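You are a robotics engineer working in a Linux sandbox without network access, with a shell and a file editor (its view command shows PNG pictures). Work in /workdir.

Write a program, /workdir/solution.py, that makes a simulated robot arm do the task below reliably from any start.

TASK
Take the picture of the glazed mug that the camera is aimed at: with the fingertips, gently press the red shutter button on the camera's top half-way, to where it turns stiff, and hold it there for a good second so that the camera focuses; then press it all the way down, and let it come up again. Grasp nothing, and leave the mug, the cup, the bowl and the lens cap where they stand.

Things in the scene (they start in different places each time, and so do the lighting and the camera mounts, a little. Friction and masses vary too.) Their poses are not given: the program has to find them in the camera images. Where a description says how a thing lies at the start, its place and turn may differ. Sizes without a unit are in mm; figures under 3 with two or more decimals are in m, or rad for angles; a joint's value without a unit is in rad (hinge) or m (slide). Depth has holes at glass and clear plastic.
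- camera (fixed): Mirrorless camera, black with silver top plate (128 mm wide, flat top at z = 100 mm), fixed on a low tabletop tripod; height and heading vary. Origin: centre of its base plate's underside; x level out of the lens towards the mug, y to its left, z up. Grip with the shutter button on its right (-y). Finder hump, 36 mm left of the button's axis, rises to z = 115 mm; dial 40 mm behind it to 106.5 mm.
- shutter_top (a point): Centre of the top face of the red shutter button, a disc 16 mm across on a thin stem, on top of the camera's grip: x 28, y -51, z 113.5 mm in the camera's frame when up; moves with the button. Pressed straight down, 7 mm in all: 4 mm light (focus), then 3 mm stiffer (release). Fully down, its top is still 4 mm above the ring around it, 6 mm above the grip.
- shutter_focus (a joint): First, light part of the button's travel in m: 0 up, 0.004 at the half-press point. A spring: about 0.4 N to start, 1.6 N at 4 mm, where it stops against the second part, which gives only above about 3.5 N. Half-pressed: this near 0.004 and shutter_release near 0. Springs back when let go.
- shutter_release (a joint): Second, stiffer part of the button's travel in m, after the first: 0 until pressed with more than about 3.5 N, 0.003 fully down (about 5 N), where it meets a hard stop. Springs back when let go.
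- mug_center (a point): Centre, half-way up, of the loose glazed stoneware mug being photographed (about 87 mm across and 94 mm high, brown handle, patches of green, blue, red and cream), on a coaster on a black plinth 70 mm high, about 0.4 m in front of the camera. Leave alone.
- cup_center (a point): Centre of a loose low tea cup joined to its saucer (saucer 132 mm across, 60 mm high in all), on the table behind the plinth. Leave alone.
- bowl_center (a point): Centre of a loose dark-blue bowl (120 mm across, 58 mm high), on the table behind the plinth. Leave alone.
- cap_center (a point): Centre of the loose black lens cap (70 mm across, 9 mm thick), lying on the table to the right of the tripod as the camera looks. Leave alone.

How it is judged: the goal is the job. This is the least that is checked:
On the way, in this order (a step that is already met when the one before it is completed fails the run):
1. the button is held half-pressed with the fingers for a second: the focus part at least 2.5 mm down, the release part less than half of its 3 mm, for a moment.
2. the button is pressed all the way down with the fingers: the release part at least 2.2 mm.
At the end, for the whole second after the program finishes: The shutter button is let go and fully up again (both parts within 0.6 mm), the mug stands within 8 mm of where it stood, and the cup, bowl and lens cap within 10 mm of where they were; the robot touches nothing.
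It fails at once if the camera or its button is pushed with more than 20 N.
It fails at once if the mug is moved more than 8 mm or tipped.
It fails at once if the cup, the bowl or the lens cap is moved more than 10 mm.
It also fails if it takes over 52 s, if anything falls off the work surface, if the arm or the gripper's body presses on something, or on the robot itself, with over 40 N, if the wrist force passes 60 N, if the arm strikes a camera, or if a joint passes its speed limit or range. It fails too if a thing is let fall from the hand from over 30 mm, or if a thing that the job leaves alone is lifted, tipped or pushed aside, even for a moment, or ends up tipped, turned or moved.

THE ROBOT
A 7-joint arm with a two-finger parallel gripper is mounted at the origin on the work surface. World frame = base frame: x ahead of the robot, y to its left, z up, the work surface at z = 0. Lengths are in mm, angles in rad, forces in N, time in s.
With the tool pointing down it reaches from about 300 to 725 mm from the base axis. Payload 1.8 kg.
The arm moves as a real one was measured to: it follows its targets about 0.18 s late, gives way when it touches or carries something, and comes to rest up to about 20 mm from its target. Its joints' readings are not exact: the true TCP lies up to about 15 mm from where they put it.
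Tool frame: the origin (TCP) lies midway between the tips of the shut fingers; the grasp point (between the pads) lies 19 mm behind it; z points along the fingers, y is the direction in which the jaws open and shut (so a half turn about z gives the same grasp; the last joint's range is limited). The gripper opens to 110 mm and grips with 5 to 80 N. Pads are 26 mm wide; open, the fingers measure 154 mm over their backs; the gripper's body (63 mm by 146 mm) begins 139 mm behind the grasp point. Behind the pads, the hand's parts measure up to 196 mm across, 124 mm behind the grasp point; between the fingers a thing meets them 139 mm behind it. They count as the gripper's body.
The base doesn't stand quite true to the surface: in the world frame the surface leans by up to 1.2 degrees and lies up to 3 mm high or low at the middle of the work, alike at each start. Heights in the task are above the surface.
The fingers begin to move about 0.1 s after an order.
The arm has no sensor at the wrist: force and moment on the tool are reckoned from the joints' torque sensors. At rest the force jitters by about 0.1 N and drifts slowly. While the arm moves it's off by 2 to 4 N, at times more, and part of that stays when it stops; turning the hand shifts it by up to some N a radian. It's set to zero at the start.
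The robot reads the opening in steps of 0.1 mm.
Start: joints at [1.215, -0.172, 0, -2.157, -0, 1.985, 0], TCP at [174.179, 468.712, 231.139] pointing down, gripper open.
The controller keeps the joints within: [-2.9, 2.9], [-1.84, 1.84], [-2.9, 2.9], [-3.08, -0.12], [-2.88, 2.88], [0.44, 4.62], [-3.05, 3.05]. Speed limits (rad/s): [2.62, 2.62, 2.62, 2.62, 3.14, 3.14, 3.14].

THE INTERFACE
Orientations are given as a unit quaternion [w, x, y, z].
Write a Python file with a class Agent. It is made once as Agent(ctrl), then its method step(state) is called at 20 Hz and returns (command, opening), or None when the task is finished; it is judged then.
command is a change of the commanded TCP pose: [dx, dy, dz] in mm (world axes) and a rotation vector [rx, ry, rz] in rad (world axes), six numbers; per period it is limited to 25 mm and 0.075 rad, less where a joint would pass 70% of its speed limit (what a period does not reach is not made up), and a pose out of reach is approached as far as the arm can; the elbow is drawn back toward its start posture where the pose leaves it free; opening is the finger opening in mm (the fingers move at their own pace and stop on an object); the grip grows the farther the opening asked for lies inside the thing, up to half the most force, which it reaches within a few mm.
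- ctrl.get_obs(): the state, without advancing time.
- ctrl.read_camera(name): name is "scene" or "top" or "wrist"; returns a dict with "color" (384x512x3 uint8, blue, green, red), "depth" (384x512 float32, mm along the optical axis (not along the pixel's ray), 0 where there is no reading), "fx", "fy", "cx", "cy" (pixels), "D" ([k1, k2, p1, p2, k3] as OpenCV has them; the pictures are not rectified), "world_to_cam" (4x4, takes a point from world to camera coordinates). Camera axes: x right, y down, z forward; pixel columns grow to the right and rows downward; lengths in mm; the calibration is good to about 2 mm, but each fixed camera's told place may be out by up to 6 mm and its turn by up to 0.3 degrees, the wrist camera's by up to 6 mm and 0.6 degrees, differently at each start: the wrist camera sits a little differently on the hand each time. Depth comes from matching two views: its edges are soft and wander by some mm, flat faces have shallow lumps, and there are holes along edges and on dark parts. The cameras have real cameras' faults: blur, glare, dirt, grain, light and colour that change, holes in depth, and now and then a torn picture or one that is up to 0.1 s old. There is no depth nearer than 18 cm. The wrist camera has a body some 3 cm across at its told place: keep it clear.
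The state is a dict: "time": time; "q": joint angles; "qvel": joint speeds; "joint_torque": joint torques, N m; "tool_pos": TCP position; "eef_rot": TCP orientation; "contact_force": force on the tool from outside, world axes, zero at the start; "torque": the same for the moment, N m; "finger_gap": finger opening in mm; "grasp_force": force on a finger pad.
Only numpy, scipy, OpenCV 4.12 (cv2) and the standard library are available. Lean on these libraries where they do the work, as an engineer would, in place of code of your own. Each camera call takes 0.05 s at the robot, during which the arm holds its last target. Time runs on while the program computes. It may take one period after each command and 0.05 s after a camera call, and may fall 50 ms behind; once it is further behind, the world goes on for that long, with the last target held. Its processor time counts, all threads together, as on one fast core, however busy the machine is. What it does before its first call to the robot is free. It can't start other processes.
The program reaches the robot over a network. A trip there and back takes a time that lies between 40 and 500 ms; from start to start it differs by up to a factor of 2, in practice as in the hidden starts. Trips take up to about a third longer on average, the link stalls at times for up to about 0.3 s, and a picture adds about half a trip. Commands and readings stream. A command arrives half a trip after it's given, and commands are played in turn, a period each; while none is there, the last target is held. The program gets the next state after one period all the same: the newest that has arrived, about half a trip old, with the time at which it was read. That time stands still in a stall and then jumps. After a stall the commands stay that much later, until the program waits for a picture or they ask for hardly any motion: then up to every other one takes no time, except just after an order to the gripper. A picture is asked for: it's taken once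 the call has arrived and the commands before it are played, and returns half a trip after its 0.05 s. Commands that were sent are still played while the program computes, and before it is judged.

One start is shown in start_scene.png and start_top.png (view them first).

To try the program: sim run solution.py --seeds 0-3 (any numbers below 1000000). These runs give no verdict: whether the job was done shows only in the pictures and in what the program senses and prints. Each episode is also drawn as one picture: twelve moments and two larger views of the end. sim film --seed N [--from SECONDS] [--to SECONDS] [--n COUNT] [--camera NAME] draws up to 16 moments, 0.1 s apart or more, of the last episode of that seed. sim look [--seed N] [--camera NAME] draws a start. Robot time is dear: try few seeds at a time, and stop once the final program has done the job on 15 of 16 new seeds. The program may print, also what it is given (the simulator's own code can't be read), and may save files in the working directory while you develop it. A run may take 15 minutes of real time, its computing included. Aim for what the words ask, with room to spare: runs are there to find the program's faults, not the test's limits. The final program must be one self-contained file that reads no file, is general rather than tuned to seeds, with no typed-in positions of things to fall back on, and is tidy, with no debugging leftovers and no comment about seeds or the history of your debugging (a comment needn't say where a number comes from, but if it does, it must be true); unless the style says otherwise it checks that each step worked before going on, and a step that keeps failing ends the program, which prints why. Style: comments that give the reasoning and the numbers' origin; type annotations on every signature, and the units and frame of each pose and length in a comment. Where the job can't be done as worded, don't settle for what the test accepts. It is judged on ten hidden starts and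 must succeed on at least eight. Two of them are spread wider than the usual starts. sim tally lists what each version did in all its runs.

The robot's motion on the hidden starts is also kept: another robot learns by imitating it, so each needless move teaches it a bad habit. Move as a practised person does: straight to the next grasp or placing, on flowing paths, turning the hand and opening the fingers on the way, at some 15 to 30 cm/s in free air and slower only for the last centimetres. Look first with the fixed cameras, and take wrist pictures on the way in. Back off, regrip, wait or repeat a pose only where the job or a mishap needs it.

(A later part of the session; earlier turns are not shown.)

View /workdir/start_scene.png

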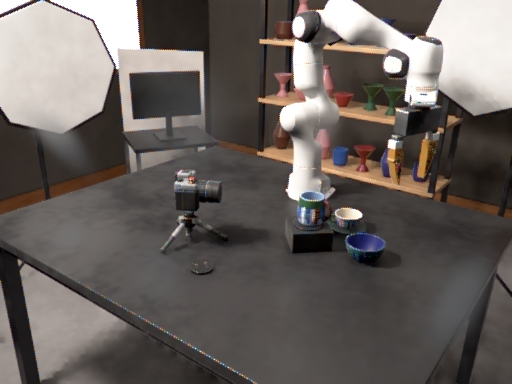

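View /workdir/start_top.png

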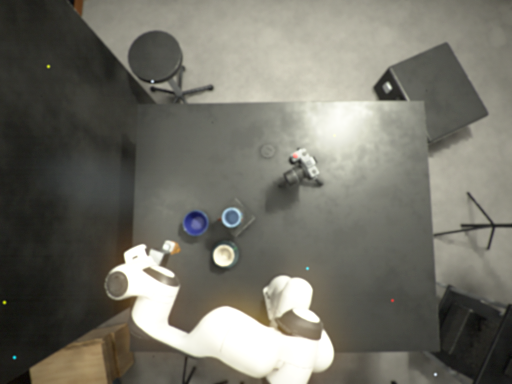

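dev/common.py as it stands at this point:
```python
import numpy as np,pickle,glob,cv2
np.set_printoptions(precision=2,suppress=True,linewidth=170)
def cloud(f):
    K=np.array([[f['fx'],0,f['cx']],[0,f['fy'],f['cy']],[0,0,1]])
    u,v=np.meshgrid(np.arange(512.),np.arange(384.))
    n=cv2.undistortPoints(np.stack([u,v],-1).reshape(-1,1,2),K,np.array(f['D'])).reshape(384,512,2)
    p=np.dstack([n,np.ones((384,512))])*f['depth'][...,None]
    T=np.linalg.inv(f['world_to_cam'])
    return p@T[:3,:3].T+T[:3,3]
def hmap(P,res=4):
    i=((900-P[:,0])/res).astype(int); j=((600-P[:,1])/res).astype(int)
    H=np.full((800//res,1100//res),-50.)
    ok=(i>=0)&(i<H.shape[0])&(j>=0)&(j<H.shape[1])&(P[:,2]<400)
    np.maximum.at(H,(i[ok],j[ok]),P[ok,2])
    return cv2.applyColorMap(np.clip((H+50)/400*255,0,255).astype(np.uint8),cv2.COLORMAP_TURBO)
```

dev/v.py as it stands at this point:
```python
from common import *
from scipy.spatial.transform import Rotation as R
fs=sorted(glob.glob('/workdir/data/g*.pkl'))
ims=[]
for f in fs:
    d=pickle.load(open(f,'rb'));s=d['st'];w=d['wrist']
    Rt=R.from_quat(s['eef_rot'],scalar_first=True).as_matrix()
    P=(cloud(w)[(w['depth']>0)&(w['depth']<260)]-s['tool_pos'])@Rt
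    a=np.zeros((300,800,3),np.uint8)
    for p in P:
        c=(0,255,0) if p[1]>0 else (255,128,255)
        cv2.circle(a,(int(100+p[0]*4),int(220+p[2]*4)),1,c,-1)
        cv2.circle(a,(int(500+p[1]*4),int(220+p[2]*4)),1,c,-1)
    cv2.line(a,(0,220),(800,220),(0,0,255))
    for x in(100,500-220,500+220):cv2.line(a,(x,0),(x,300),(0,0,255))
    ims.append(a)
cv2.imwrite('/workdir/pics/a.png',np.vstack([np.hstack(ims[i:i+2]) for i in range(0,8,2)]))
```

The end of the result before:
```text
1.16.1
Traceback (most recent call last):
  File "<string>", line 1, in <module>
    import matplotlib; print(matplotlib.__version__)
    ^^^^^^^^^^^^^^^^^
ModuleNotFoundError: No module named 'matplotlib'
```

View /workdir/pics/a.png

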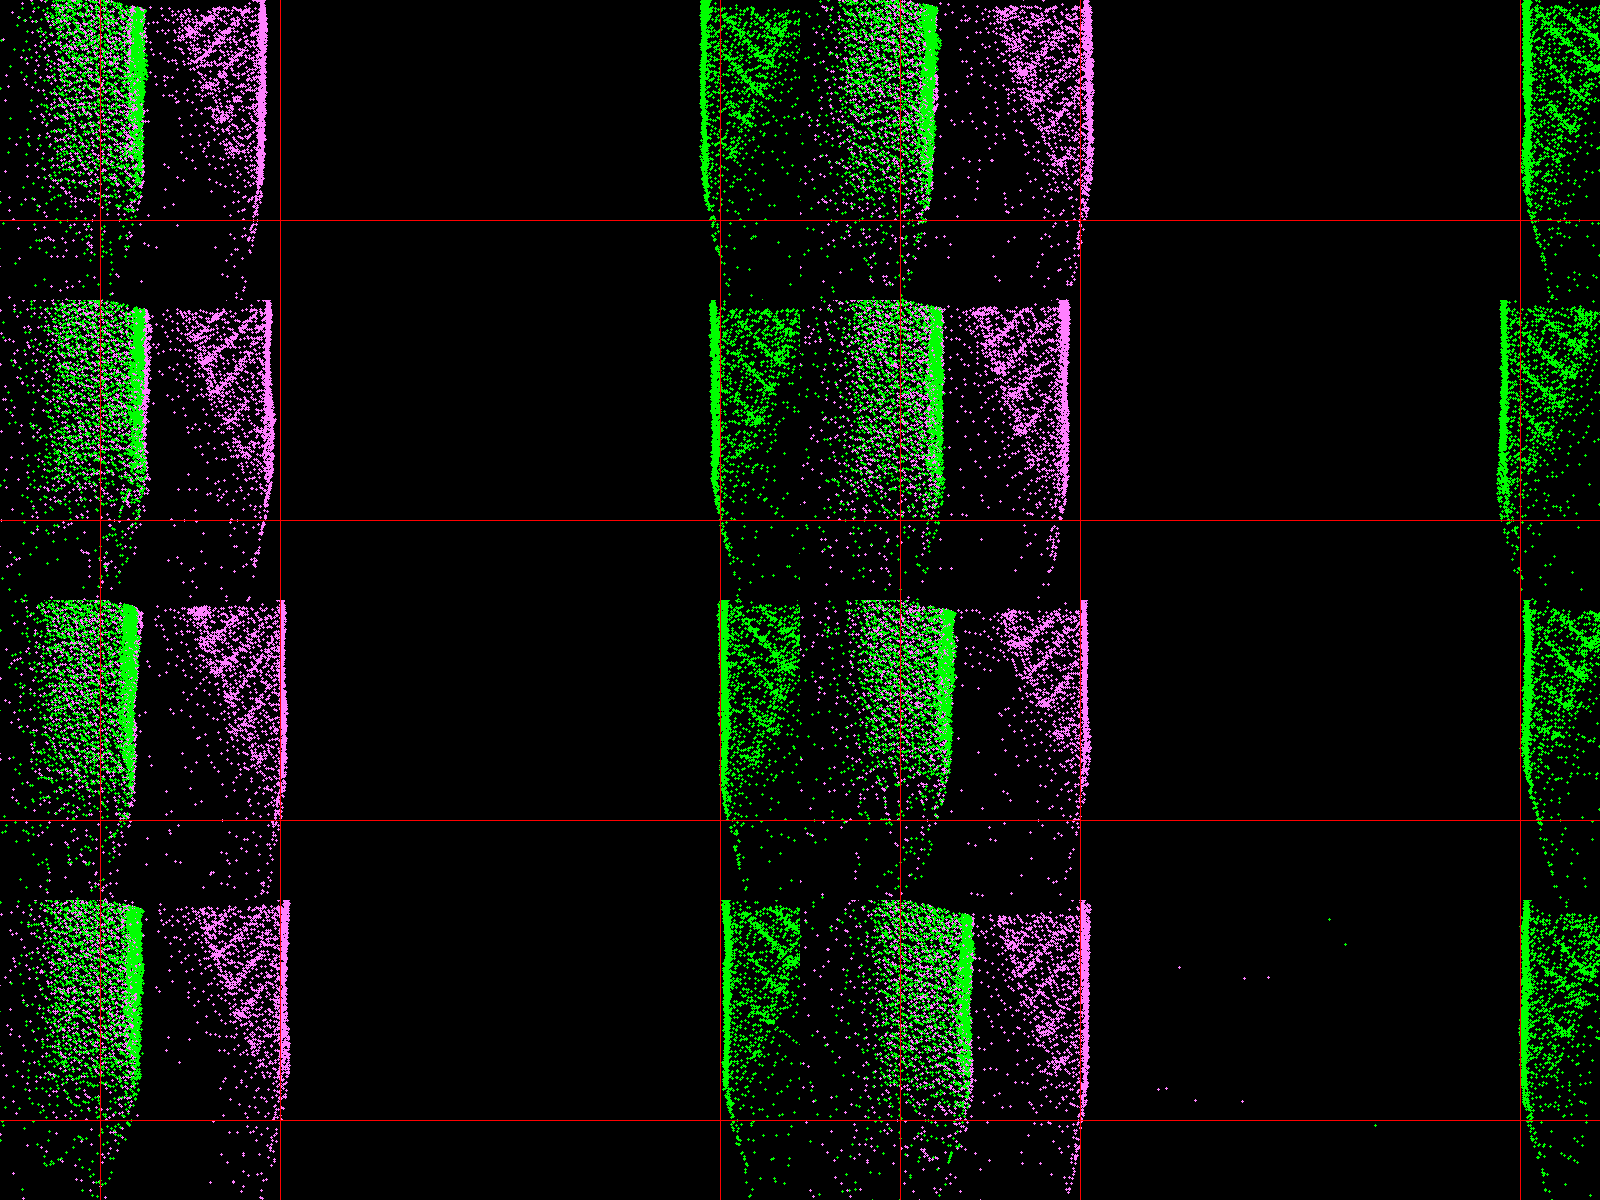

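```bash
cd /workdir; cat > dev/probe.py <<'E'
import numpy as np, pickle, cv2
from scipy import ndimage as ni
from scipy.spatial.transform import Rotation as R
np.set_printoptions(precision=2,suppress=True)
def rays(f,uv):
    K=np.array([[f['fx'],0,f['cx']],[0,f['fy'],f['cy']],[0,0,1]])
    n=cv2.undistortPoints(np.asarray(uv,float).reshape(-1,1,2),K,np.array(f['D'])).reshape(-1,2)
    return np.c_[n,np.ones(len(n))]
def pts(f,m):
    v,u=np.nonzero(m&(f['depth']>0)); T=np.linalg.inv(f['world_to_cam'])
    return (rays(f,np.c_[u,v])*f['depth'][v,u,None])@T[:3,:3].T+T[:3,3]
def clusters(P,cell=15):
    ij=((P[:,:2]+1200)//cell).astype(int)
    g=np.zeros((160,160),int); np.add.at(g,tuple(ij.T),1)
    L,n=ni.label(g>=3,np.ones((3,3))); l=L[tuple(ij.T)]
    return sorted([P[l==k] for k in range(1,n+1)],key=len,reverse=True)
def rot(s): return R.from_quat(s['eef_rot'],scalar_first=True)
class Agent:
    def __init__(s,c):
        s.c=c; s.g=s.run(); s.log=[]; s.pics=[]; s.open=110; s.ph='start'
    def step(s,st):
        s.st=st
        try: r=next(s.g)
        except StopIteration: r=None
        s.log.append((s.ph,st,s.cmd.copy()))
        if r is None: 
            n='/workdir/data/p%d.pkl'%s.id; print(n); pickle.dump((s.log,s.pics,s.info),open(n,'wb'))
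        return r
    def pic(s,n='wrist'):
        f=s.c.read_camera(n); s.pics.append((s.ph,n,f,s.c.get_obs())); return f
    def mv(s,d,r=(0,0,0)):
        s.cmd=s.cmd+d; return np.r_[d,r],s.open
    def go(s,p,T):
        n=int(T*20); p0=s.cmd.copy()
        for i in range(1,n+1):
            u=.5-.5*np.cos(np.pi*i/n); yield s.mv(p0+(p-p0)*u-s.cmd)
    def wait(s,T):
        for i in range(int(T*20)): yield s.mv(np.zeros(3))
    def button(s,f,b):
        c=cv2.GaussianBlur(f['color'],(0,0),1).astype(float)
        red=c[...,2]-c[...,1]-np.abs(c[...,1]-c[...,0])
        p=f['world_to_cam']@np.r_[b,1]; u,v=f['cx']+f['fx']*p[0]/p[2],f['cy']+f['fy']*p[1]/p[2]
        m=np.zeros(red.shape,np.uint8); cv2.circle(m,(int(u),int(v)),55,1,-1); red*=m
        L,n=ni.label(red>red.max()/2); m=L==L.flat[red.argmax()]
        v,u=ni.center_of_mass(m); d=np.median(f['depth'][ni.binary_erosion(m,iterations=3)&(f['depth']>0)])
        T=np.linalg.inv(f['world_to_cam']); p=T[:3,:3]@(rays(f,[u,v])[0]*d)+T[:3,3]
        p=p-rot(s.st).apply(s.off)
        print('btn',p,red.max(),2*np.sqrt(m.sum()/np.pi)*d/f['fx'],u,v)
        return p
    def run(s):
        s.cmd=np.array([174.179,468.712,231.139]); tcp=s.cmd[:2]
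        f=s.pic('top'); s.id=int(abs(f['world_to_cam'][0,3])*1000)
        P=pts(f,f['depth']<1250)
        t=np.clip(P[:,:2]@tcp/(tcp@tcp),0,1); r=np.hypot(*P[:,:2].T)
        P=P[(np.linalg.norm(P[:,:2]-t[:,None]*tcp,axis=1)>130)&(r>250)&(r<850)&(P[:,0]>0)]
        c=clusters(P[(P[:,2]>180)&(P[:,2]<420)])[0]; top=np.percentile(c[:,2],90); c=c[c[:,2]>top-45]
        h=np.median(c[c[:,2]<top-18,:2],0)-c[c[:,2]>top-12,:2].mean(0); h/=np.linalg.norm(h)
        b=np.r_[c[:,:2].mean(0)+54*np.array([h[1],-h[0]]),top+3]; print('coarse',b)
        w=s.pic(); P=rot(s.st).inv().apply(pts(w,w['depth']<260)-s.st['tool_pos']); P=P[(P[:,2]>-45)&(P[:,2]<-15)]
        s.off=np.array([np.percentile(P[:,0],80)-11,(np.percentile(P[P[:,1]>0,1],25)+np.percentile(P[P[:,1]<0,1],75))/2,0]);print('off',s.off)
        p0=s.cmd.copy(); g=b+[0,0,90]; yaw=np.arctan2(g[1],g[0])-1.215; n=70; u0=0; s.open=0; s.ph='fly'
        for i in range(1,n+1):
            u=.5-.5*np.cos(np.pi*i/n); p=p0+(g-p0)*u; p[2]=p0[2]+(g[2]-p0[2])*(1-(1-u)**3)
            yield s.mv(p-s.cmd,(0,0,yaw*(u-u0))); u0=u
        s.ph='look'
        b=s.button(s.pic(),b); yield from s.wait(.3)
        b=s.button(s.pic(),b); yield from s.wait(.6)
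        b=s.button(s.pic(),b); s.info={'b':b,'off':s.off}
        s.ph='down'
        yield from s.go(s.cmd+b+[0,0,22]-s.st['tool_pos'],1.0); yield from s.wait(1)
        s.pic(); s.ph='slow'; f0=s.st['contact_force'][2]
        while s.st['contact_force'][2]-f0<10 and s.cmd[2]>b[2]-50:
            e=(b-s.st['tool_pos'])*.06*(s.st['tool_pos'][2]>b[2]+4)
            yield s.mv(np.array([e[0],e[1],-.2]))
        s.ph='hold'; yield from s.wait(1); s.pic(); s.ph='up'
        while s.st['tool_pos'][2]<b[2]+10: yield s.mv(np.array([0,0,.5]))
        yield from s.wait(1); s.pic()
E
sim run dev/probe.py --seeds 0-2
cat >> dev/common.py <<'E'
def plot(series,W=900,H=260,title='',yl=None,marks=()):
    a=np.full((H,W,3),255,np.uint8)
    xs=np.concatenate([s[0] for s in series]);ys=np.concatenate([s[1] for s in series])
    x0,x1=xs.min(),xs.max();y0,y1=yl or (ys.min(),ys.max()+1e-6)
    X=lambda x:40+(x-x0)/(x1-x0)*(W-45);Y=lambda y:H-18-(y-y0)/(y1-y0)*(H-30)
    def ticks(a,b,n):
        st=min([m*10.**e for e in range(-4,4) for m in(1,2,5) if m*10.**e>=(b-a)/n]);return np.arange(np.ceil(a/st)*st,b,st)
    for t in ticks(x0,x1,25):cv2.line(a,(int(X(t)),0),(int(X(t)),H-18),(225,)*3);cv2.putText(a,'%g'%round(t,4),(int(X(t))-6,H-4),0,.35,(0,0,0))
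    for t in ticks(y0,y1,16):cv2.line(a,(40,int(Y(t))),(W,int(Y(t))),(225,)*3);cv2.putText(a,'%g'%round(t,4),(2,int(Y(t))+4),0,.35,(0,0,0))
    cols=[(0,0,220),(0,160,0),(220,0,0),(0,0,0),(200,0,200),(0,150,220),(180,180,0)]
    for t,n in marks:cv2.line(a,(int(X(t)),0),(int(X(t)),H-18),(120,120,120));cv2.putText(a,n,(int(X(t))+2,H-22),0,.35,(0,0,0))
    for s,c in zip(series,cols):cv2.polylines(a,[(np.c_[X(s[0]),np.clip(Y(s[1]),-5,H+5)]*16).astype(np.int32)],False,c,1,cv2.LINE_AA,4)
    cv2.putText(a,title,(50,12),0,.45,(0,0,0));return a
E
cat > dev/pl.py <<'E'
from common import *
import sys,os
fs=sorted(glob.glob('/workdir/data/p*.pkl'),key=os.path.getmtime)[-int(sys.argv[1]):]
rows=[];pr=[]
for f in fs:
    log,pics,info=pickle.load(open(f,'rb'))
    g=lambda k:np.array([l[1][k] for l in log]); t=g('time');p=g('tool_pos');F=g('contact_force');c=np.array([l[2] for l in log]);b=info['b']
    mk=[(t[i],log[i][0]) for i in range(1,len(log)) if log[i][0]!=log[i-1][0]]
    rows.append(np.hstack([plot([(t,(p-b)[:,i]) for i in range(3)]+[(t,(c-b)[:,i]) for i in (2,0,1)],H=420,yl=(-35,35),title=f[-11:]+' pos-b',marks=mk),plot([(t,F[:,i]) for i in range(3)],H=420,title='F',marks=mk)]))
    pr.append(np.hstack([cv2.resize(x[2]['color'][140:290,190:340],None,fx=2,fy=2,interpolation=cv2.INTER_CUBIC) for x in pics[2:8]]))
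cv2.imwrite('/workdir/pics/a.png',np.vstack(rows));cv2.imwrite('/workdir/pics/b.png',np.vstack(pr))
E
python3 dev/pl.py 3
```

View /workdir/pics/a.png

View /workdir/pics/b.png

```text
seed 0: ran (29.64 s)
  peaks (forces smoothed over 0.04 s; joint_speed as a share of its limit): {'wrist_N': 10.76, 'joint_speed': 0.29}
  printed:
    coarse [ 586.56 -275.13  253.52]
    off [-2.31  1.22  0.  ]
    btn [ 583.94 -302.87  262.31] 70.0 14.495455171740529 297.2787610619469 189.25221238938053
    btn [ 583.7  -303.24  262.06] 70.0 14.883855766022632 296.21794871794873 199.48290598290598
    btn [ 584.14 -303.27  262.29] 66.0 14.579711939776729 301.42290748898677 202.44933920704847
    /workdir/data/p82957.pkl
seed 1: ran (28.43 s)
  peaks (forces smoothed over 0.04 s; joint_speed as a share of its limit): {'wrist_N': 10.6, 'joint_speed': 0.13}
  printed:
    coarse [533.7   51.22 261.29]
    off [-1.34 -4.24  0.  ]
    btn [555.79  21.14 266.79] 104.0 14.634952279757057 299.74449339207047 181.09251101321587
    btn [555.64  21.19 266.66] 106.0 14.678459792587864 293.3185840707965 186.3716814159292
    btn [555.59  21.15 266.55] 106.0 14.833192454672318 293.10434782608695 185.99565217391304
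    /workdir/data/p103984.pkl
seed 2: ran (28.83 s)
  peaks (forces smoothed over 0.04 s; joint_speed as a share of its limit): {'wrist_N': 11.89, 'joint_speed': 0.24}
  printed:
    coarse [ 583.59 -216.47  244.5 ]
    off [-3.22  0.92  0.  ]
    btn [ 577.58 -233.57  242.93] 90.0 15.628244047755127 285.6404958677686 199.0
    btn [ 577.46 -233.82  243.22] 96.0 15.490233987805876 284.13617021276593 207.0936170212766
    btn [ 577.62 -233.59  243.2 ] 89.0 15.35180949211361 290.25 209.5043103448276
    /workdir/data/p70910.pkl
seed 0 drawn, picture: /workdir/pics/film_15_0.png
seed 1 drawn, picture: /workdir/pics/film_15_1.png
seed 2 drawn, picture: /workdir/pics/film_15_2.png
3 run
```

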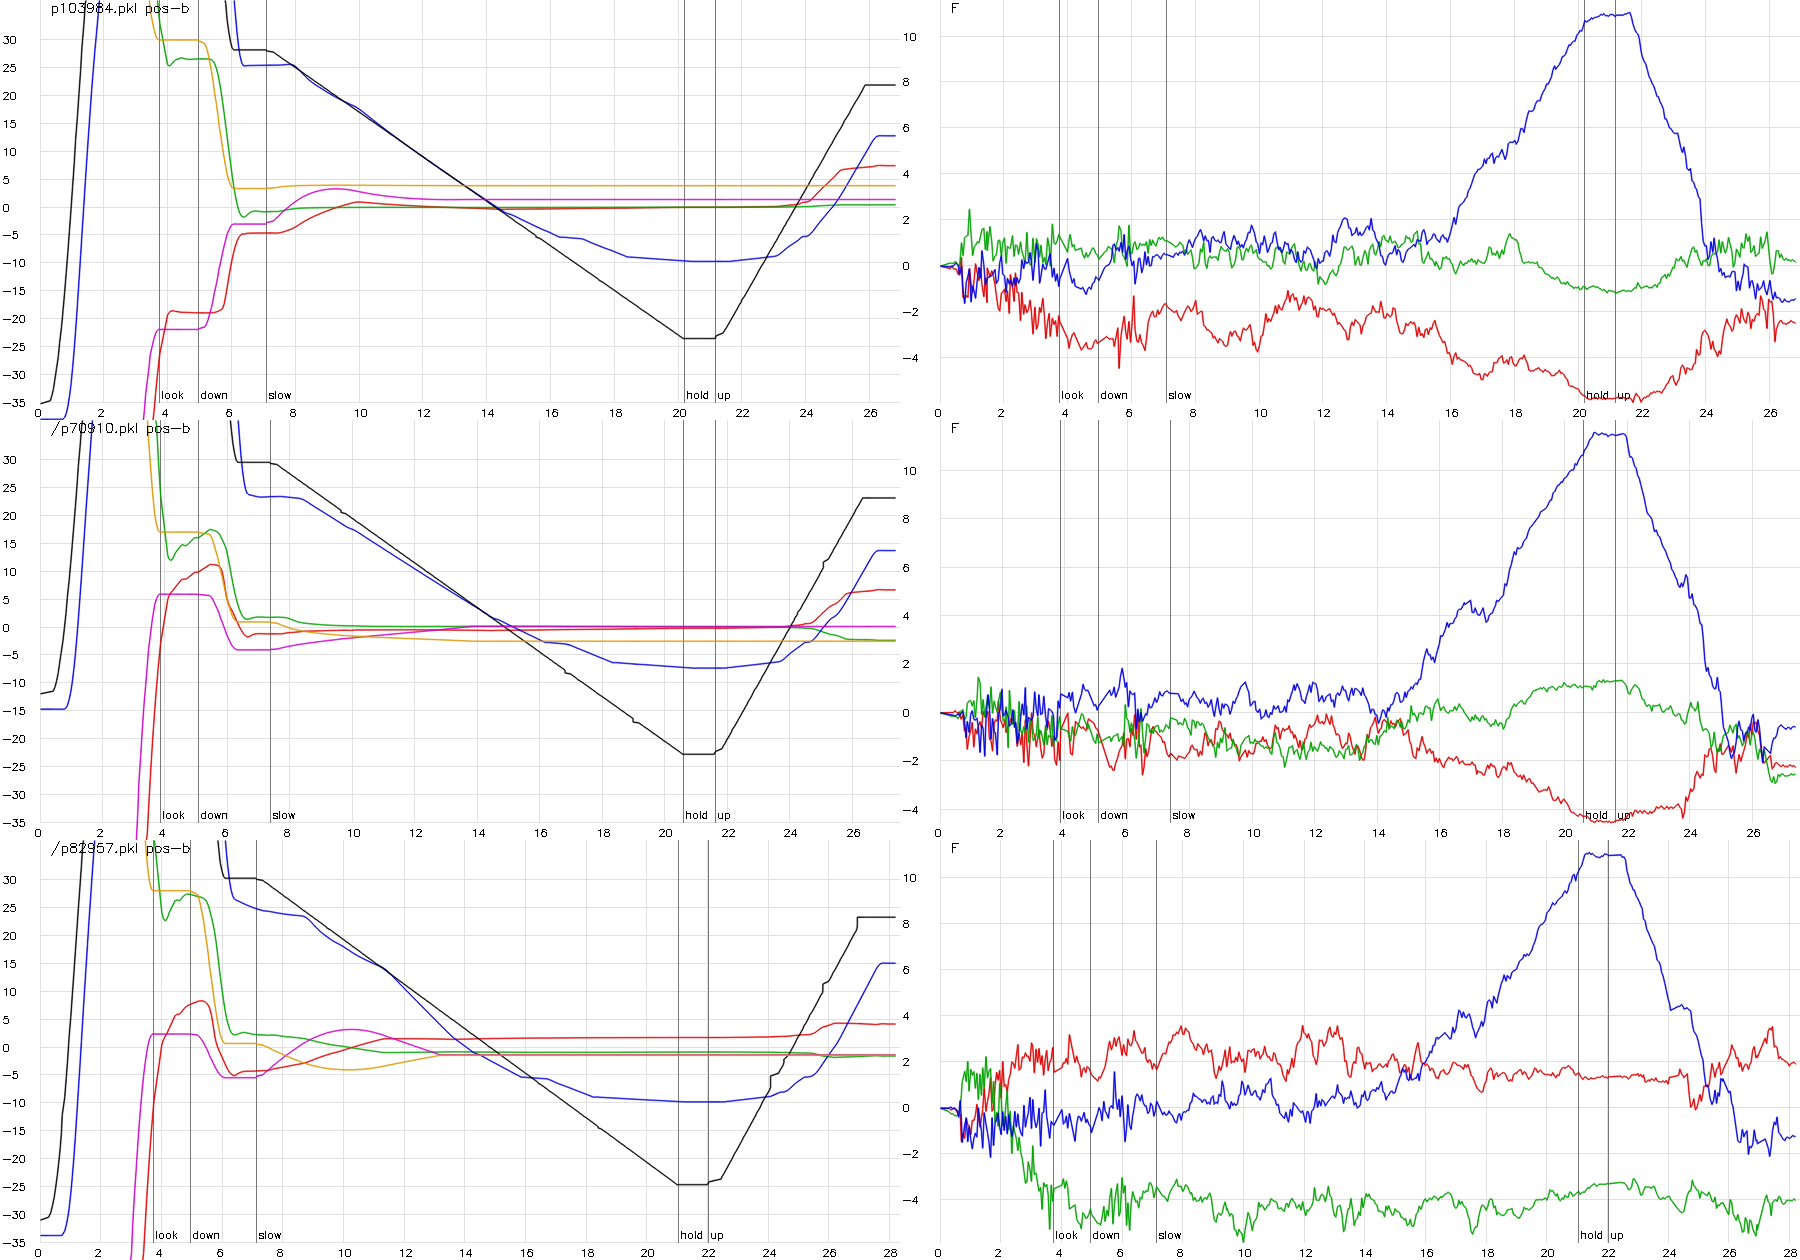

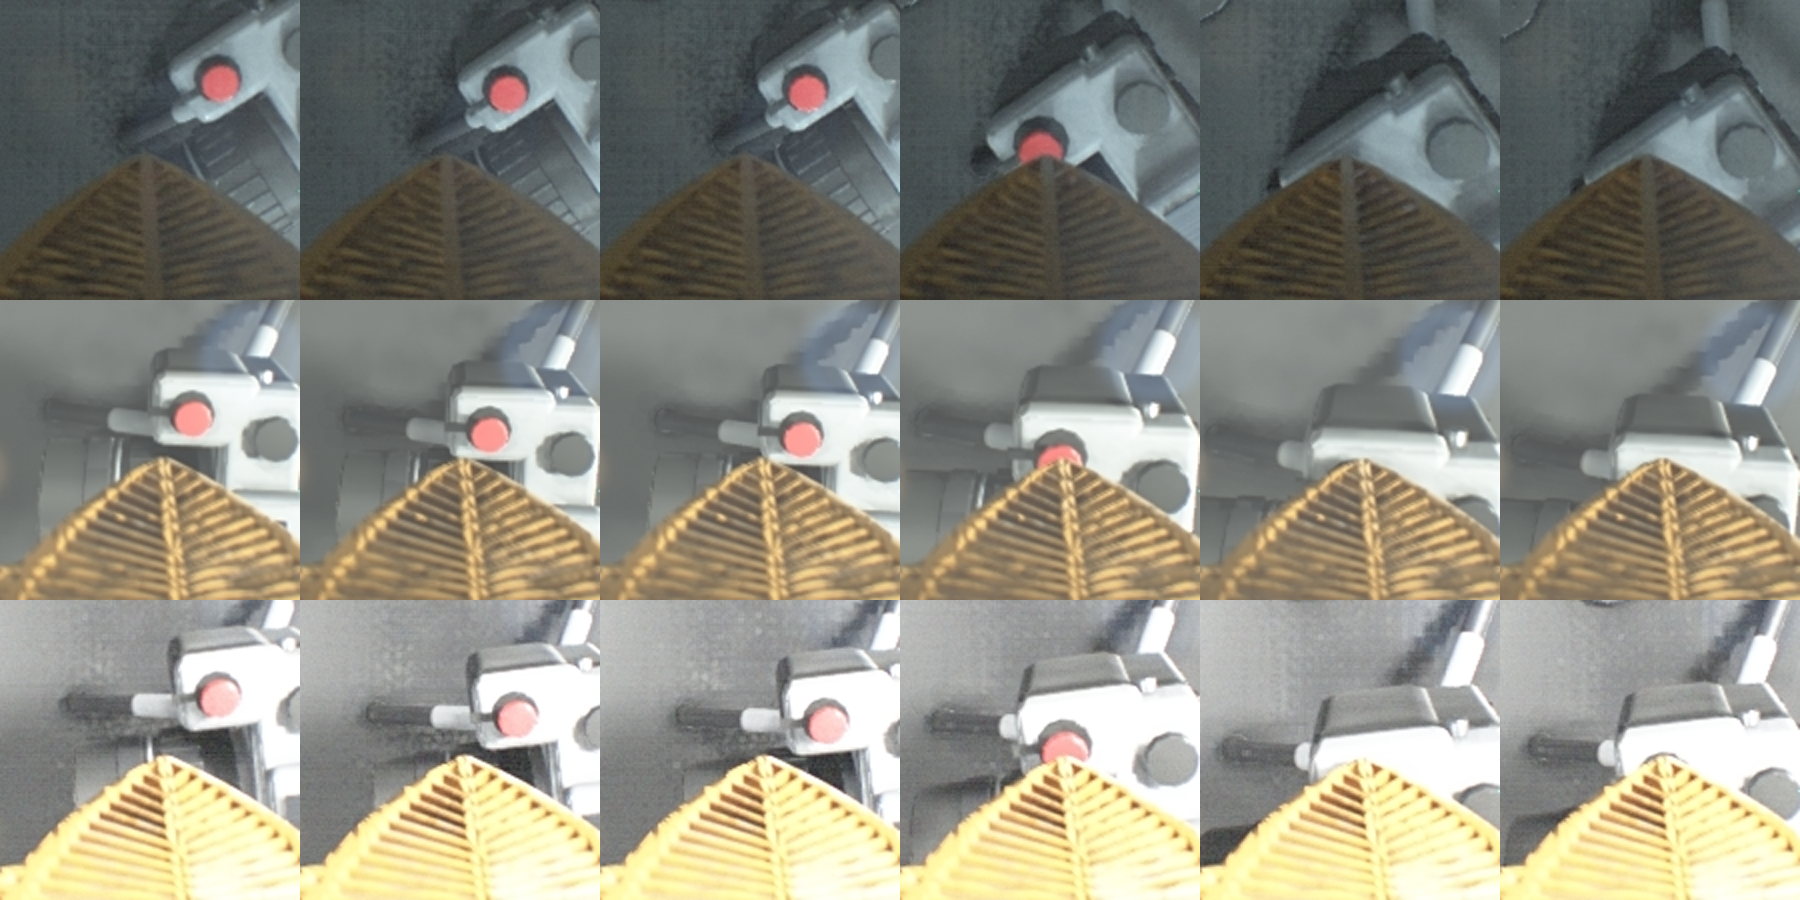

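```bash
cd /workdir; cat > dev/v.py <<'E'
from common import *
from scipy.spatial.transform import Rotation as R
rows=[]
for f in sorted(glob.glob('/workdir/data/p*.pkl')):
    log,pics,info=pickle.load(open(f,'rb'))
    g=lambda k:np.array([l[1][k] for l in log]); t=g('time');p=g('tool_pos');F=g('contact_force');M=g('torque');q=g('q');qv=g('qvel');c=np.array([l[2] for l in log]);b=info['b']
    ph=np.array([l[0] for l in log]); s=(ph=='slow')
    v=np.r_[0,0,(p[2:,2]-p[:-2,2])/np.maximum(t[2:]-t[:-2],1e-3)]
    rows.append(np.hstack([plot([(t,q[:,i]-q[0,i]) for i in range(7)],W=500,H=400,title='q'),plot([(t[s],q[s,i]-q[s,i][0]) for i in range(7)],W=600,H=400,title='q slow'),plot([(t[s],-v[s]),(t[s],F[s,2]),(t[s],(p-c)[s,2])],W=800,H=400,yl=(-3,8),title='v F lag')]))
    fr=s&(p[:,2]>b[2]+3)&(t>8.5); A=np.c_[M,F[:,:2],np.ones(len(t))]
    for idx in([0,1,2,5],[0,1,2,3,4,5]):
        w=np.linalg.lstsq(A[fr][:,idx],F[fr,2],rcond=None)[0];print(F[fr,2].std(),(F[fr,2]-A[fr][:,idx]@w).std(),w)
    print(np.unique(np.diff(t).round(3),return_counts=True))
    print('tilt',R.from_quat(g('eef_rot')[s][::60],scalar_first=True).apply([0,0,1])[:,:2].T*57.3, g('finger_gap')[:50:4],g('grasp_force')[-1])
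    print([round(x[3]['time'],2) for x in pics])
cv2.imwrite('/workdir/pics/a.png',np.vstack(rows))
E
python3 dev/v.py
```

View /workdir/pics/a.png

View /workdir/pics/film_15_0.png

```text
0.49922373871564285 0.25461493459901957 [  1.7  -12.13  -0.11   0.29]
0.49922373871564285 0.06375802631108164 [ -1.14 -12.06   0.45  -0.38  -0.    -0.54]
(array([0.  , 0.01, 0.02, 0.03, 0.04, 0.05, 0.06, 0.07, 0.08, 0.11, 0.18, 0.19, 0.22, 0.24, 0.31]), array([  3,   1,   1,  12,  94, 292,  98,   8,   2,   1,   1,   2,   1,   1,   1]))
tilt [[-1.05 -0.96 -1.   -0.89 -0.79]
 [-1.11 -1.05 -1.04 -1.03 -1.02]] [110.45 105.65  27.14   0.47   0.47   0.47   0.47   0.47   0.47   0.47   0.47   0.47   0.47] 0.0
[0.11, 0.26, 3.93, 4.36, 5.11, 7.25, 21.36, 27.11]
0.41331301969569023 0.15789625001739546 [-12.25   2.29  -0.64   0.17]
0.41331301969569023 0.06752321784845738 [-12.15   3.12  -1.66  -0.02  -0.5   -0.54]
(array([0.  , 0.02, 0.03, 0.03, 0.04, 0.05, 0.06, 0.07, 0.07, 0.14, 0.16, 0.17, 0.18, 0.19, 0.2 , 0.21, 0.23, 0.35, 0.41]), array([ 14,   1,   3,  10,  88, 291,  94,   8,   1,   1,   1,   1,   1,   2,   2,   1,   1,   1,   1]))
tilt [[-0.99 -0.78 -0.69 -0.58 -0.48]
 [ 0.75  0.9   0.94  0.92  0.9 ]] [110.45 103.66  27.14   0.47   0.47   0.47   0.47   0.47   0.47   0.47   0.47   0.47   0.47] 0.0
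[0.22, 0.37, 4.03, 4.47, 5.37, 7.52, 21.76, 27.51]
0.41830288342454497 0.41217950253474084 [-0.72 -1.76  3.94 -0.1 ]
0.41830288342454497 0.1214935592186819 [13.83 -9.57  0.4  -1.57 -2.34  0.55]
(array([0.  , 0.01, 0.02, 0.03, 0.03, 0.04, 0.05, 0.06, 0.07, 0.07, 0.08, 0.1 , 0.11, 0.18, 0.19, 0.2 , 0.21, 0.26, 0.27, 0.4 ]), array([ 11,   2,   2,   2,   9,  88, 318,  83,   9,   1,   3,   1,   1,   1,   1,   1,   1,   2,   2,   1]))
tilt [[-0.8  -0.61 -0.66 -0.64 -0.26]
 [ 0.75  0.88  0.89  0.91  0.75]] [110.45 110.45  51.36   1.4    0.47   0.47   0.47   0.47   0.47   0.47   0.47   0.47   0.47] 0.0
[0.12, 0.25, 3.95, 4.39, 5.13, 7.28, 22.37, 28.31]
```

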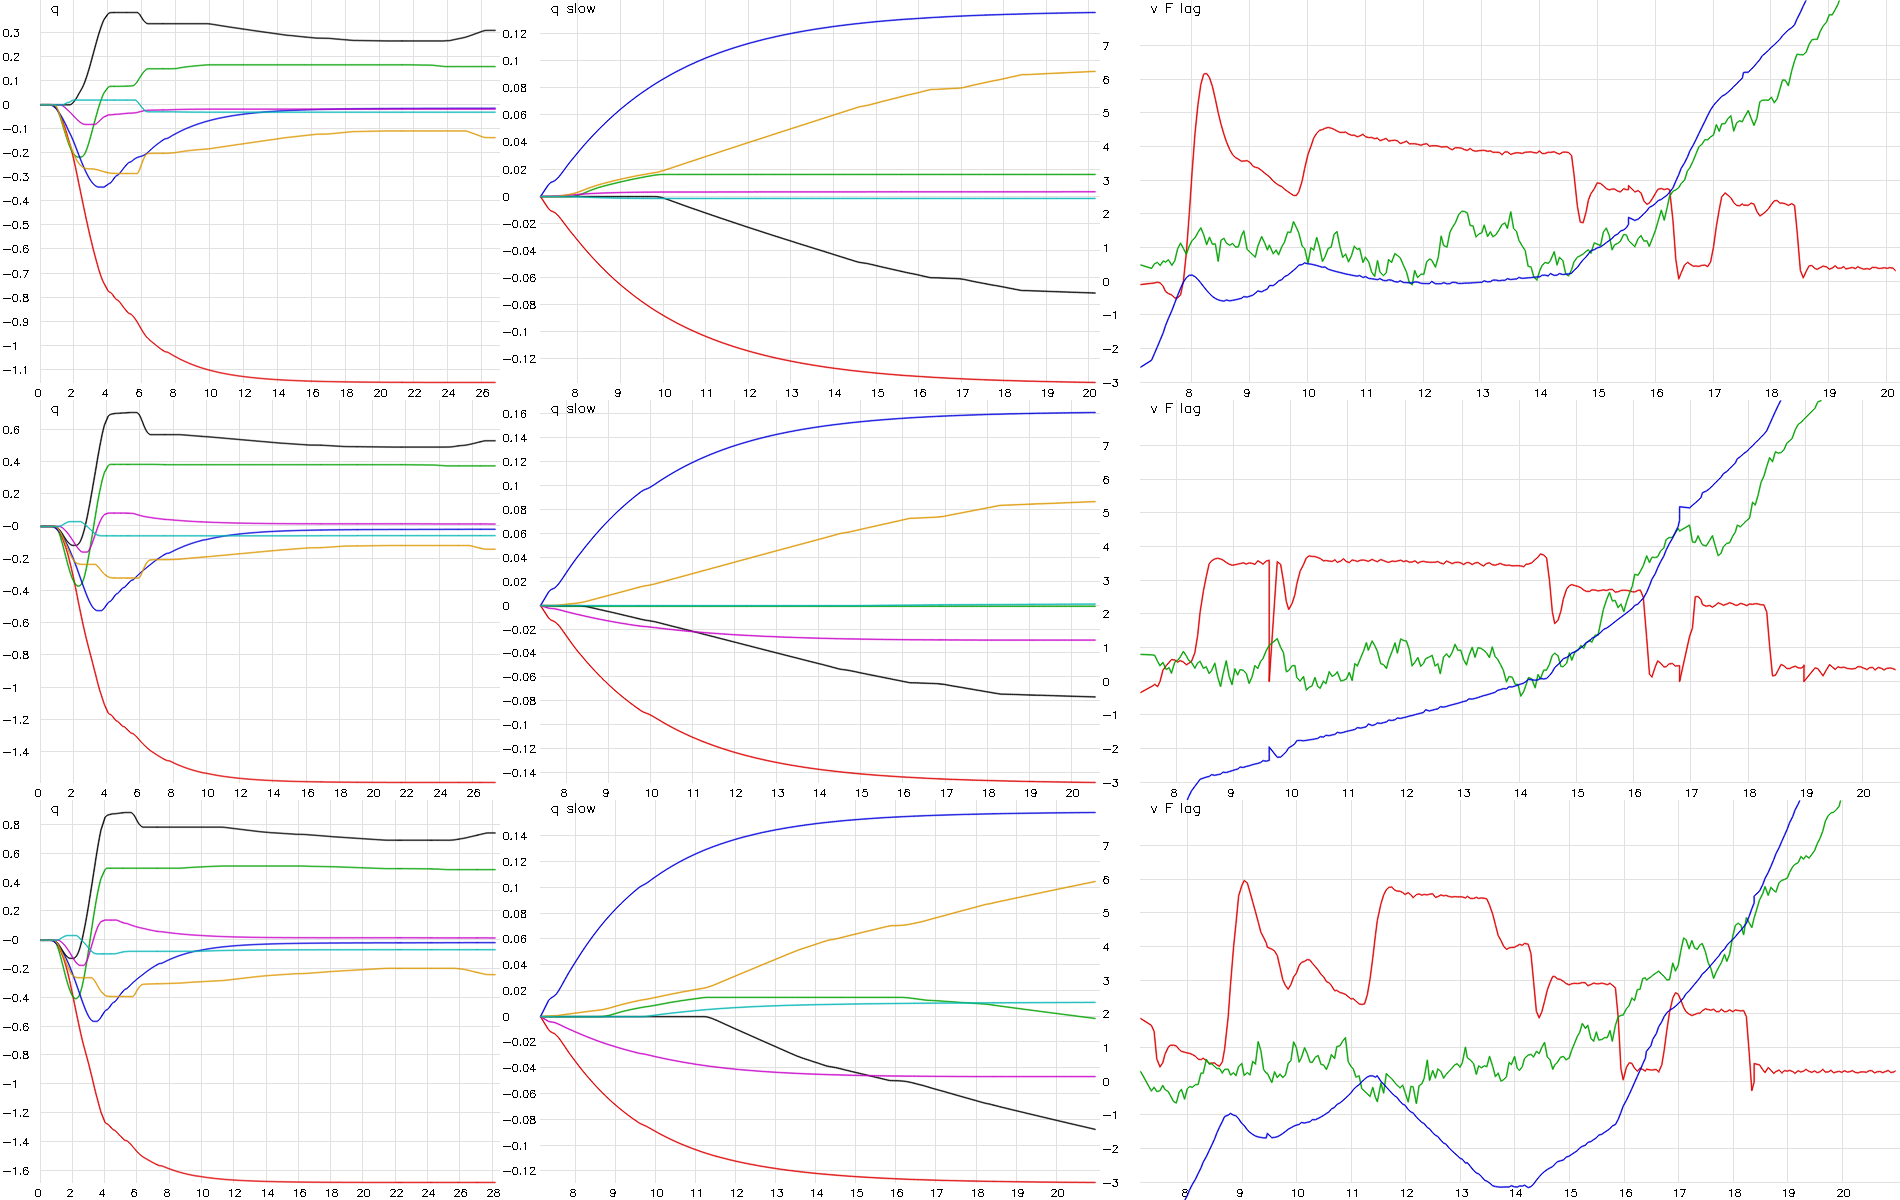

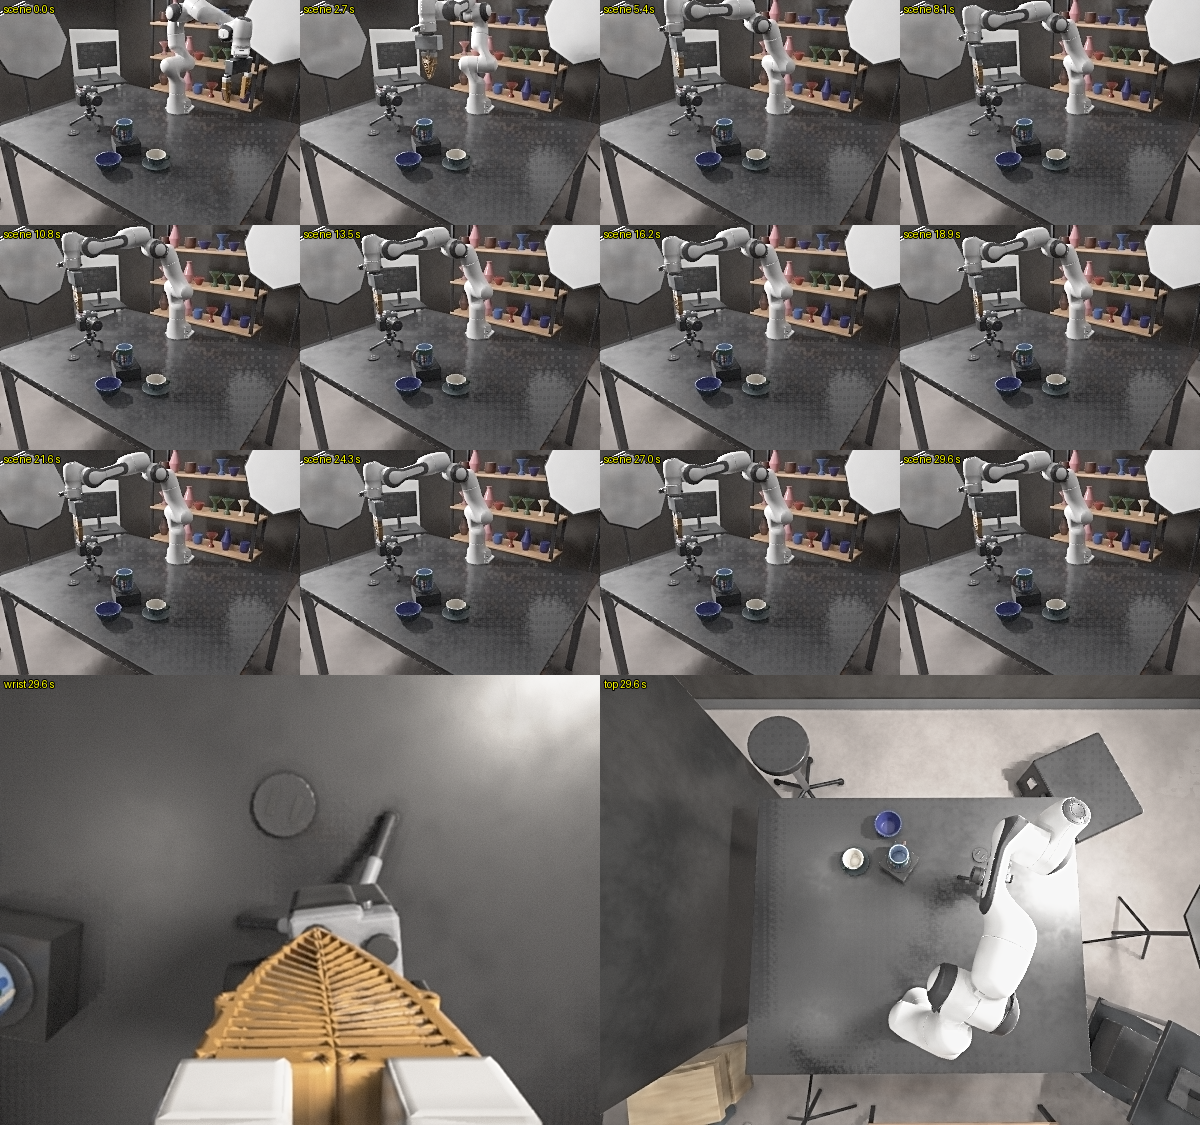

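```bash
cd /workdir; cat > dev/v.py <<'E'
from common import *
from scipy import ndimage as ni
from scipy.spatial.transform import Rotation as R
for f in sorted(glob.glob('/workdir/data/g*.pkl')):
    d=pickle.load(open(f,'rb')); tcp=d['st']['tool_pos'][:2]; fr=d['top']
    C=cloud(fr); z=C[...,2]; xy=C[...,:2]
    t=np.clip(xy@tcp/(tcp@tcp),0,1); r=np.linalg.norm(xy,axis=2)
    flat=cv2.morphologyEx(fr['depth'],cv2.MORPH_GRADIENT,np.ones((3,3)))<25
    ok=(fr['depth']>0)&(np.linalg.norm(xy-t[...,None]*tcp,axis=2)>150)&(r>250)&(r<850)&(z>130)&(z<400)
    L,n=ni.label(ok); cs=[C[(L==k)&flat] for k in range(1,n+1)]
    c=max(cs,key=len); top=np.percentile(c[:,2],90)
    plate=c[c[:,2]>top-15,:2]; lens=c[c[:,2]<top-20,:2]
    h=np.median(lens,0)-np.median(plate,0); ln=np.linalg.norm(h); h/=ln
    cen=c[:,:2].mean(0)
    col=cv2.GaussianBlur(fr['color'].astype(float),(0,0),1); red=(col[...,2]-col[...,:2].mean(2))*((np.linalg.norm(xy-cen,axis=2)<90)&ok)
    v,u=np.unravel_index(red.argmax(),red.shape); o=np.linalg.inv(fr['world_to_cam'])[:3,3]; b=o+(C[v,u]-o)*(top+3-o[2])/(C[v,u,2]-o[2])
    m=(z>60)&(z<180)&(abs(np.linalg.norm(xy-cen,axis=2)-380)<90)&(r>250)&(fr['depth']>0); hm=np.median(xy[m],0)-cen; hm/=np.linalg.norm(hm)
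    print(f[-10:],[len(x) for x in cs if len(x)],len(plate),len(lens),round(ln),round(top),np.degrees([np.arctan2(h[1],h[0]),np.arctan2(hm[1],hm[0])]),np.array([h,[-h[1],h[0]]])@(b[:2]-cen),np.array([hm,[-hm[1],hm[0]]])@(b[:2]-cen),red.max().round(),b,np.hypot(*b[:2]).round())
rows=[]
for f in sorted(glob.glob('/workdir/data/p*.pkl')):
    log,pics,info=pickle.load(open(f,'rb')); print(info)
    s=log[0][1];T=np.eye(4);T[:3,:3]=R.from_quat(s['eef_rot'],scalar_first=True).as_matrix();T[:3,3]=s['tool_pos']
    t2c=pics[1][2]['world_to_cam']@T
    for _,_,w,_ in pics[2:]:
        w=dict(w,world_to_cam=t2c);P=cloud(w)[(w['depth']>0)&(w['depth']<260)];P=P[(P[:,2]>-45)&(P[:,2]<-15)]
        print('  ',np.array([np.percentile(P[:,0],80)-11,np.median(P[:,1])]),len(P))
    g=lambda k:np.array([l[1][k] for l in log]); t=g('time');z=g('tool_pos')[:,2];c=np.array([l[2] for l in log])[:,2]
    s=np.array([l[0]=='slow' for l in log]);t,z,c=t[s],z[s],c[s]
    act=np.interp(t-.25,t,c); dn=np.maximum.accumulate(-z)
    rows.append(plot([(t,np.interp(dn-.2,dn,act)-act)],yl=(0,2)))
cv2.imwrite('/workdir/pics/a.png',np.vstack(rows))
E
python3 dev/v.py
```

View /workdir/pics/a.png

```text
103984.pkl [439, 3] 152 243 57 261 [151.59 130.27] [-19.55 -52.08] [  0.72 -55.62] 94.0 [544.39  41.17 264.05] 546.0
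106363.pkl [421] 177 226 50 224 [94.12 78.81] [-14.5  -57.16] [  1.11 -58.96] 17.0 [ 517.63 -273.32  227.24] 585.0
g58717.pkl [441, 2] 170 247 57 242 [114.45 101.94] [-14.1  -55.05] [ -1.84 -56.8 ] 87.0 [441.11 -98.07 245.34] 452.0
g65090.pkl [414, 1] 164 235 58 246 [117.6  92. ] [-27.93 -47.97] [ -4.47 -55.33] 106.0 [ 638.62 -119.19  249.49] 650.0
g70910.pkl [3, 6, 435] 179 219 55 242 [89.07 74.32] [-20.06 -52.19] [ -6.12 -55.57] 113.0 [ 581.5  -219.07  245.02] 621.0
g71488.pkl [469, 2] 194 253 59 261 [119.95 100.47] [-19.7  -52.71] [ -0.99 -56.26] 104.0 [ 606.14 -184.74  264.5 ] 634.0
g82957.pkl [453] 186 248 52 253 [93.6  75.54] [-17.58 -54.28] [  0.11 -57.05] 97.0 [ 585.31 -290.31  256.1 ] 653.0
g88072.pkl [408, 1] 174 216 52 245 [90.54 84.46] [ -9.97 -59.92] [ -3.57 -60.63] 53.0 [ 497.89 -105.4   248.31] 509.0
g92567.pkl [5, 1, 17, 347] 177 156 58 233 [82.46 67.11] [ -8.53 -57.14] [  6.9  -57.36] 117.0 [ 572.78 -150.64  236.43] 592.0
g96126.pkl [7, 366, 10] 147 198 53 258 [99.07 82.97] [-16.43 -55.56] [ -0.38 -57.94] 109.0 [620.11 -62.79 260.82] 623.0
g97013.pkl [452] 194 243 53 261 [107.13  89.49] [-18.4  -51.62] [ -1.89 -54.77] 102.0 [ 433.42 -162.3   263.65] 463.0
g99359.pkl [466, 2, 5] 169 269 54 266 [141.78 116.74] [-22.56 -56.73] [  3.58 -60.95] 69.0 [ 688.9  -144.16  268.91] 704.0
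{'b': array([555.59,  21.15, 266.55]), 'off': array([-1.34, -4.24,  0.  ])}
   [-0.9  -3.48] 1087
   [-0.69 -3.46] 1134
   [-0.8  -3.85] 1129
   [-0.81 -3.71] 1149
   [-0.74 -1.81] 1300
   [-0.96 -3.76] 1191
{'b': array([ 577.62, -233.59,  243.2 ]), 'off': array([-3.22,  0.92,  0.  ])}
   [-2.57  0.63] 1266
   [-2.41  0.73] 1272
   [-2.62  0.33] 1313
   [-2.58  0.78] 1325
   [-2.55  0.6 ] 1356
   [-2.65  1.1 ] 1292
{'b': array([ 584.14, -303.27,  262.29]), 'off': array([-2.31,  1.22,  0.  ])}
   [-1.39  1.17] 1206
   [-1.38  1.28] 1181
   [-1.49  0.94] 1131
   [-1.41  2.  ] 1226
   [-1.37  3.02] 1250
   [-1.52  2.13] 1227
```

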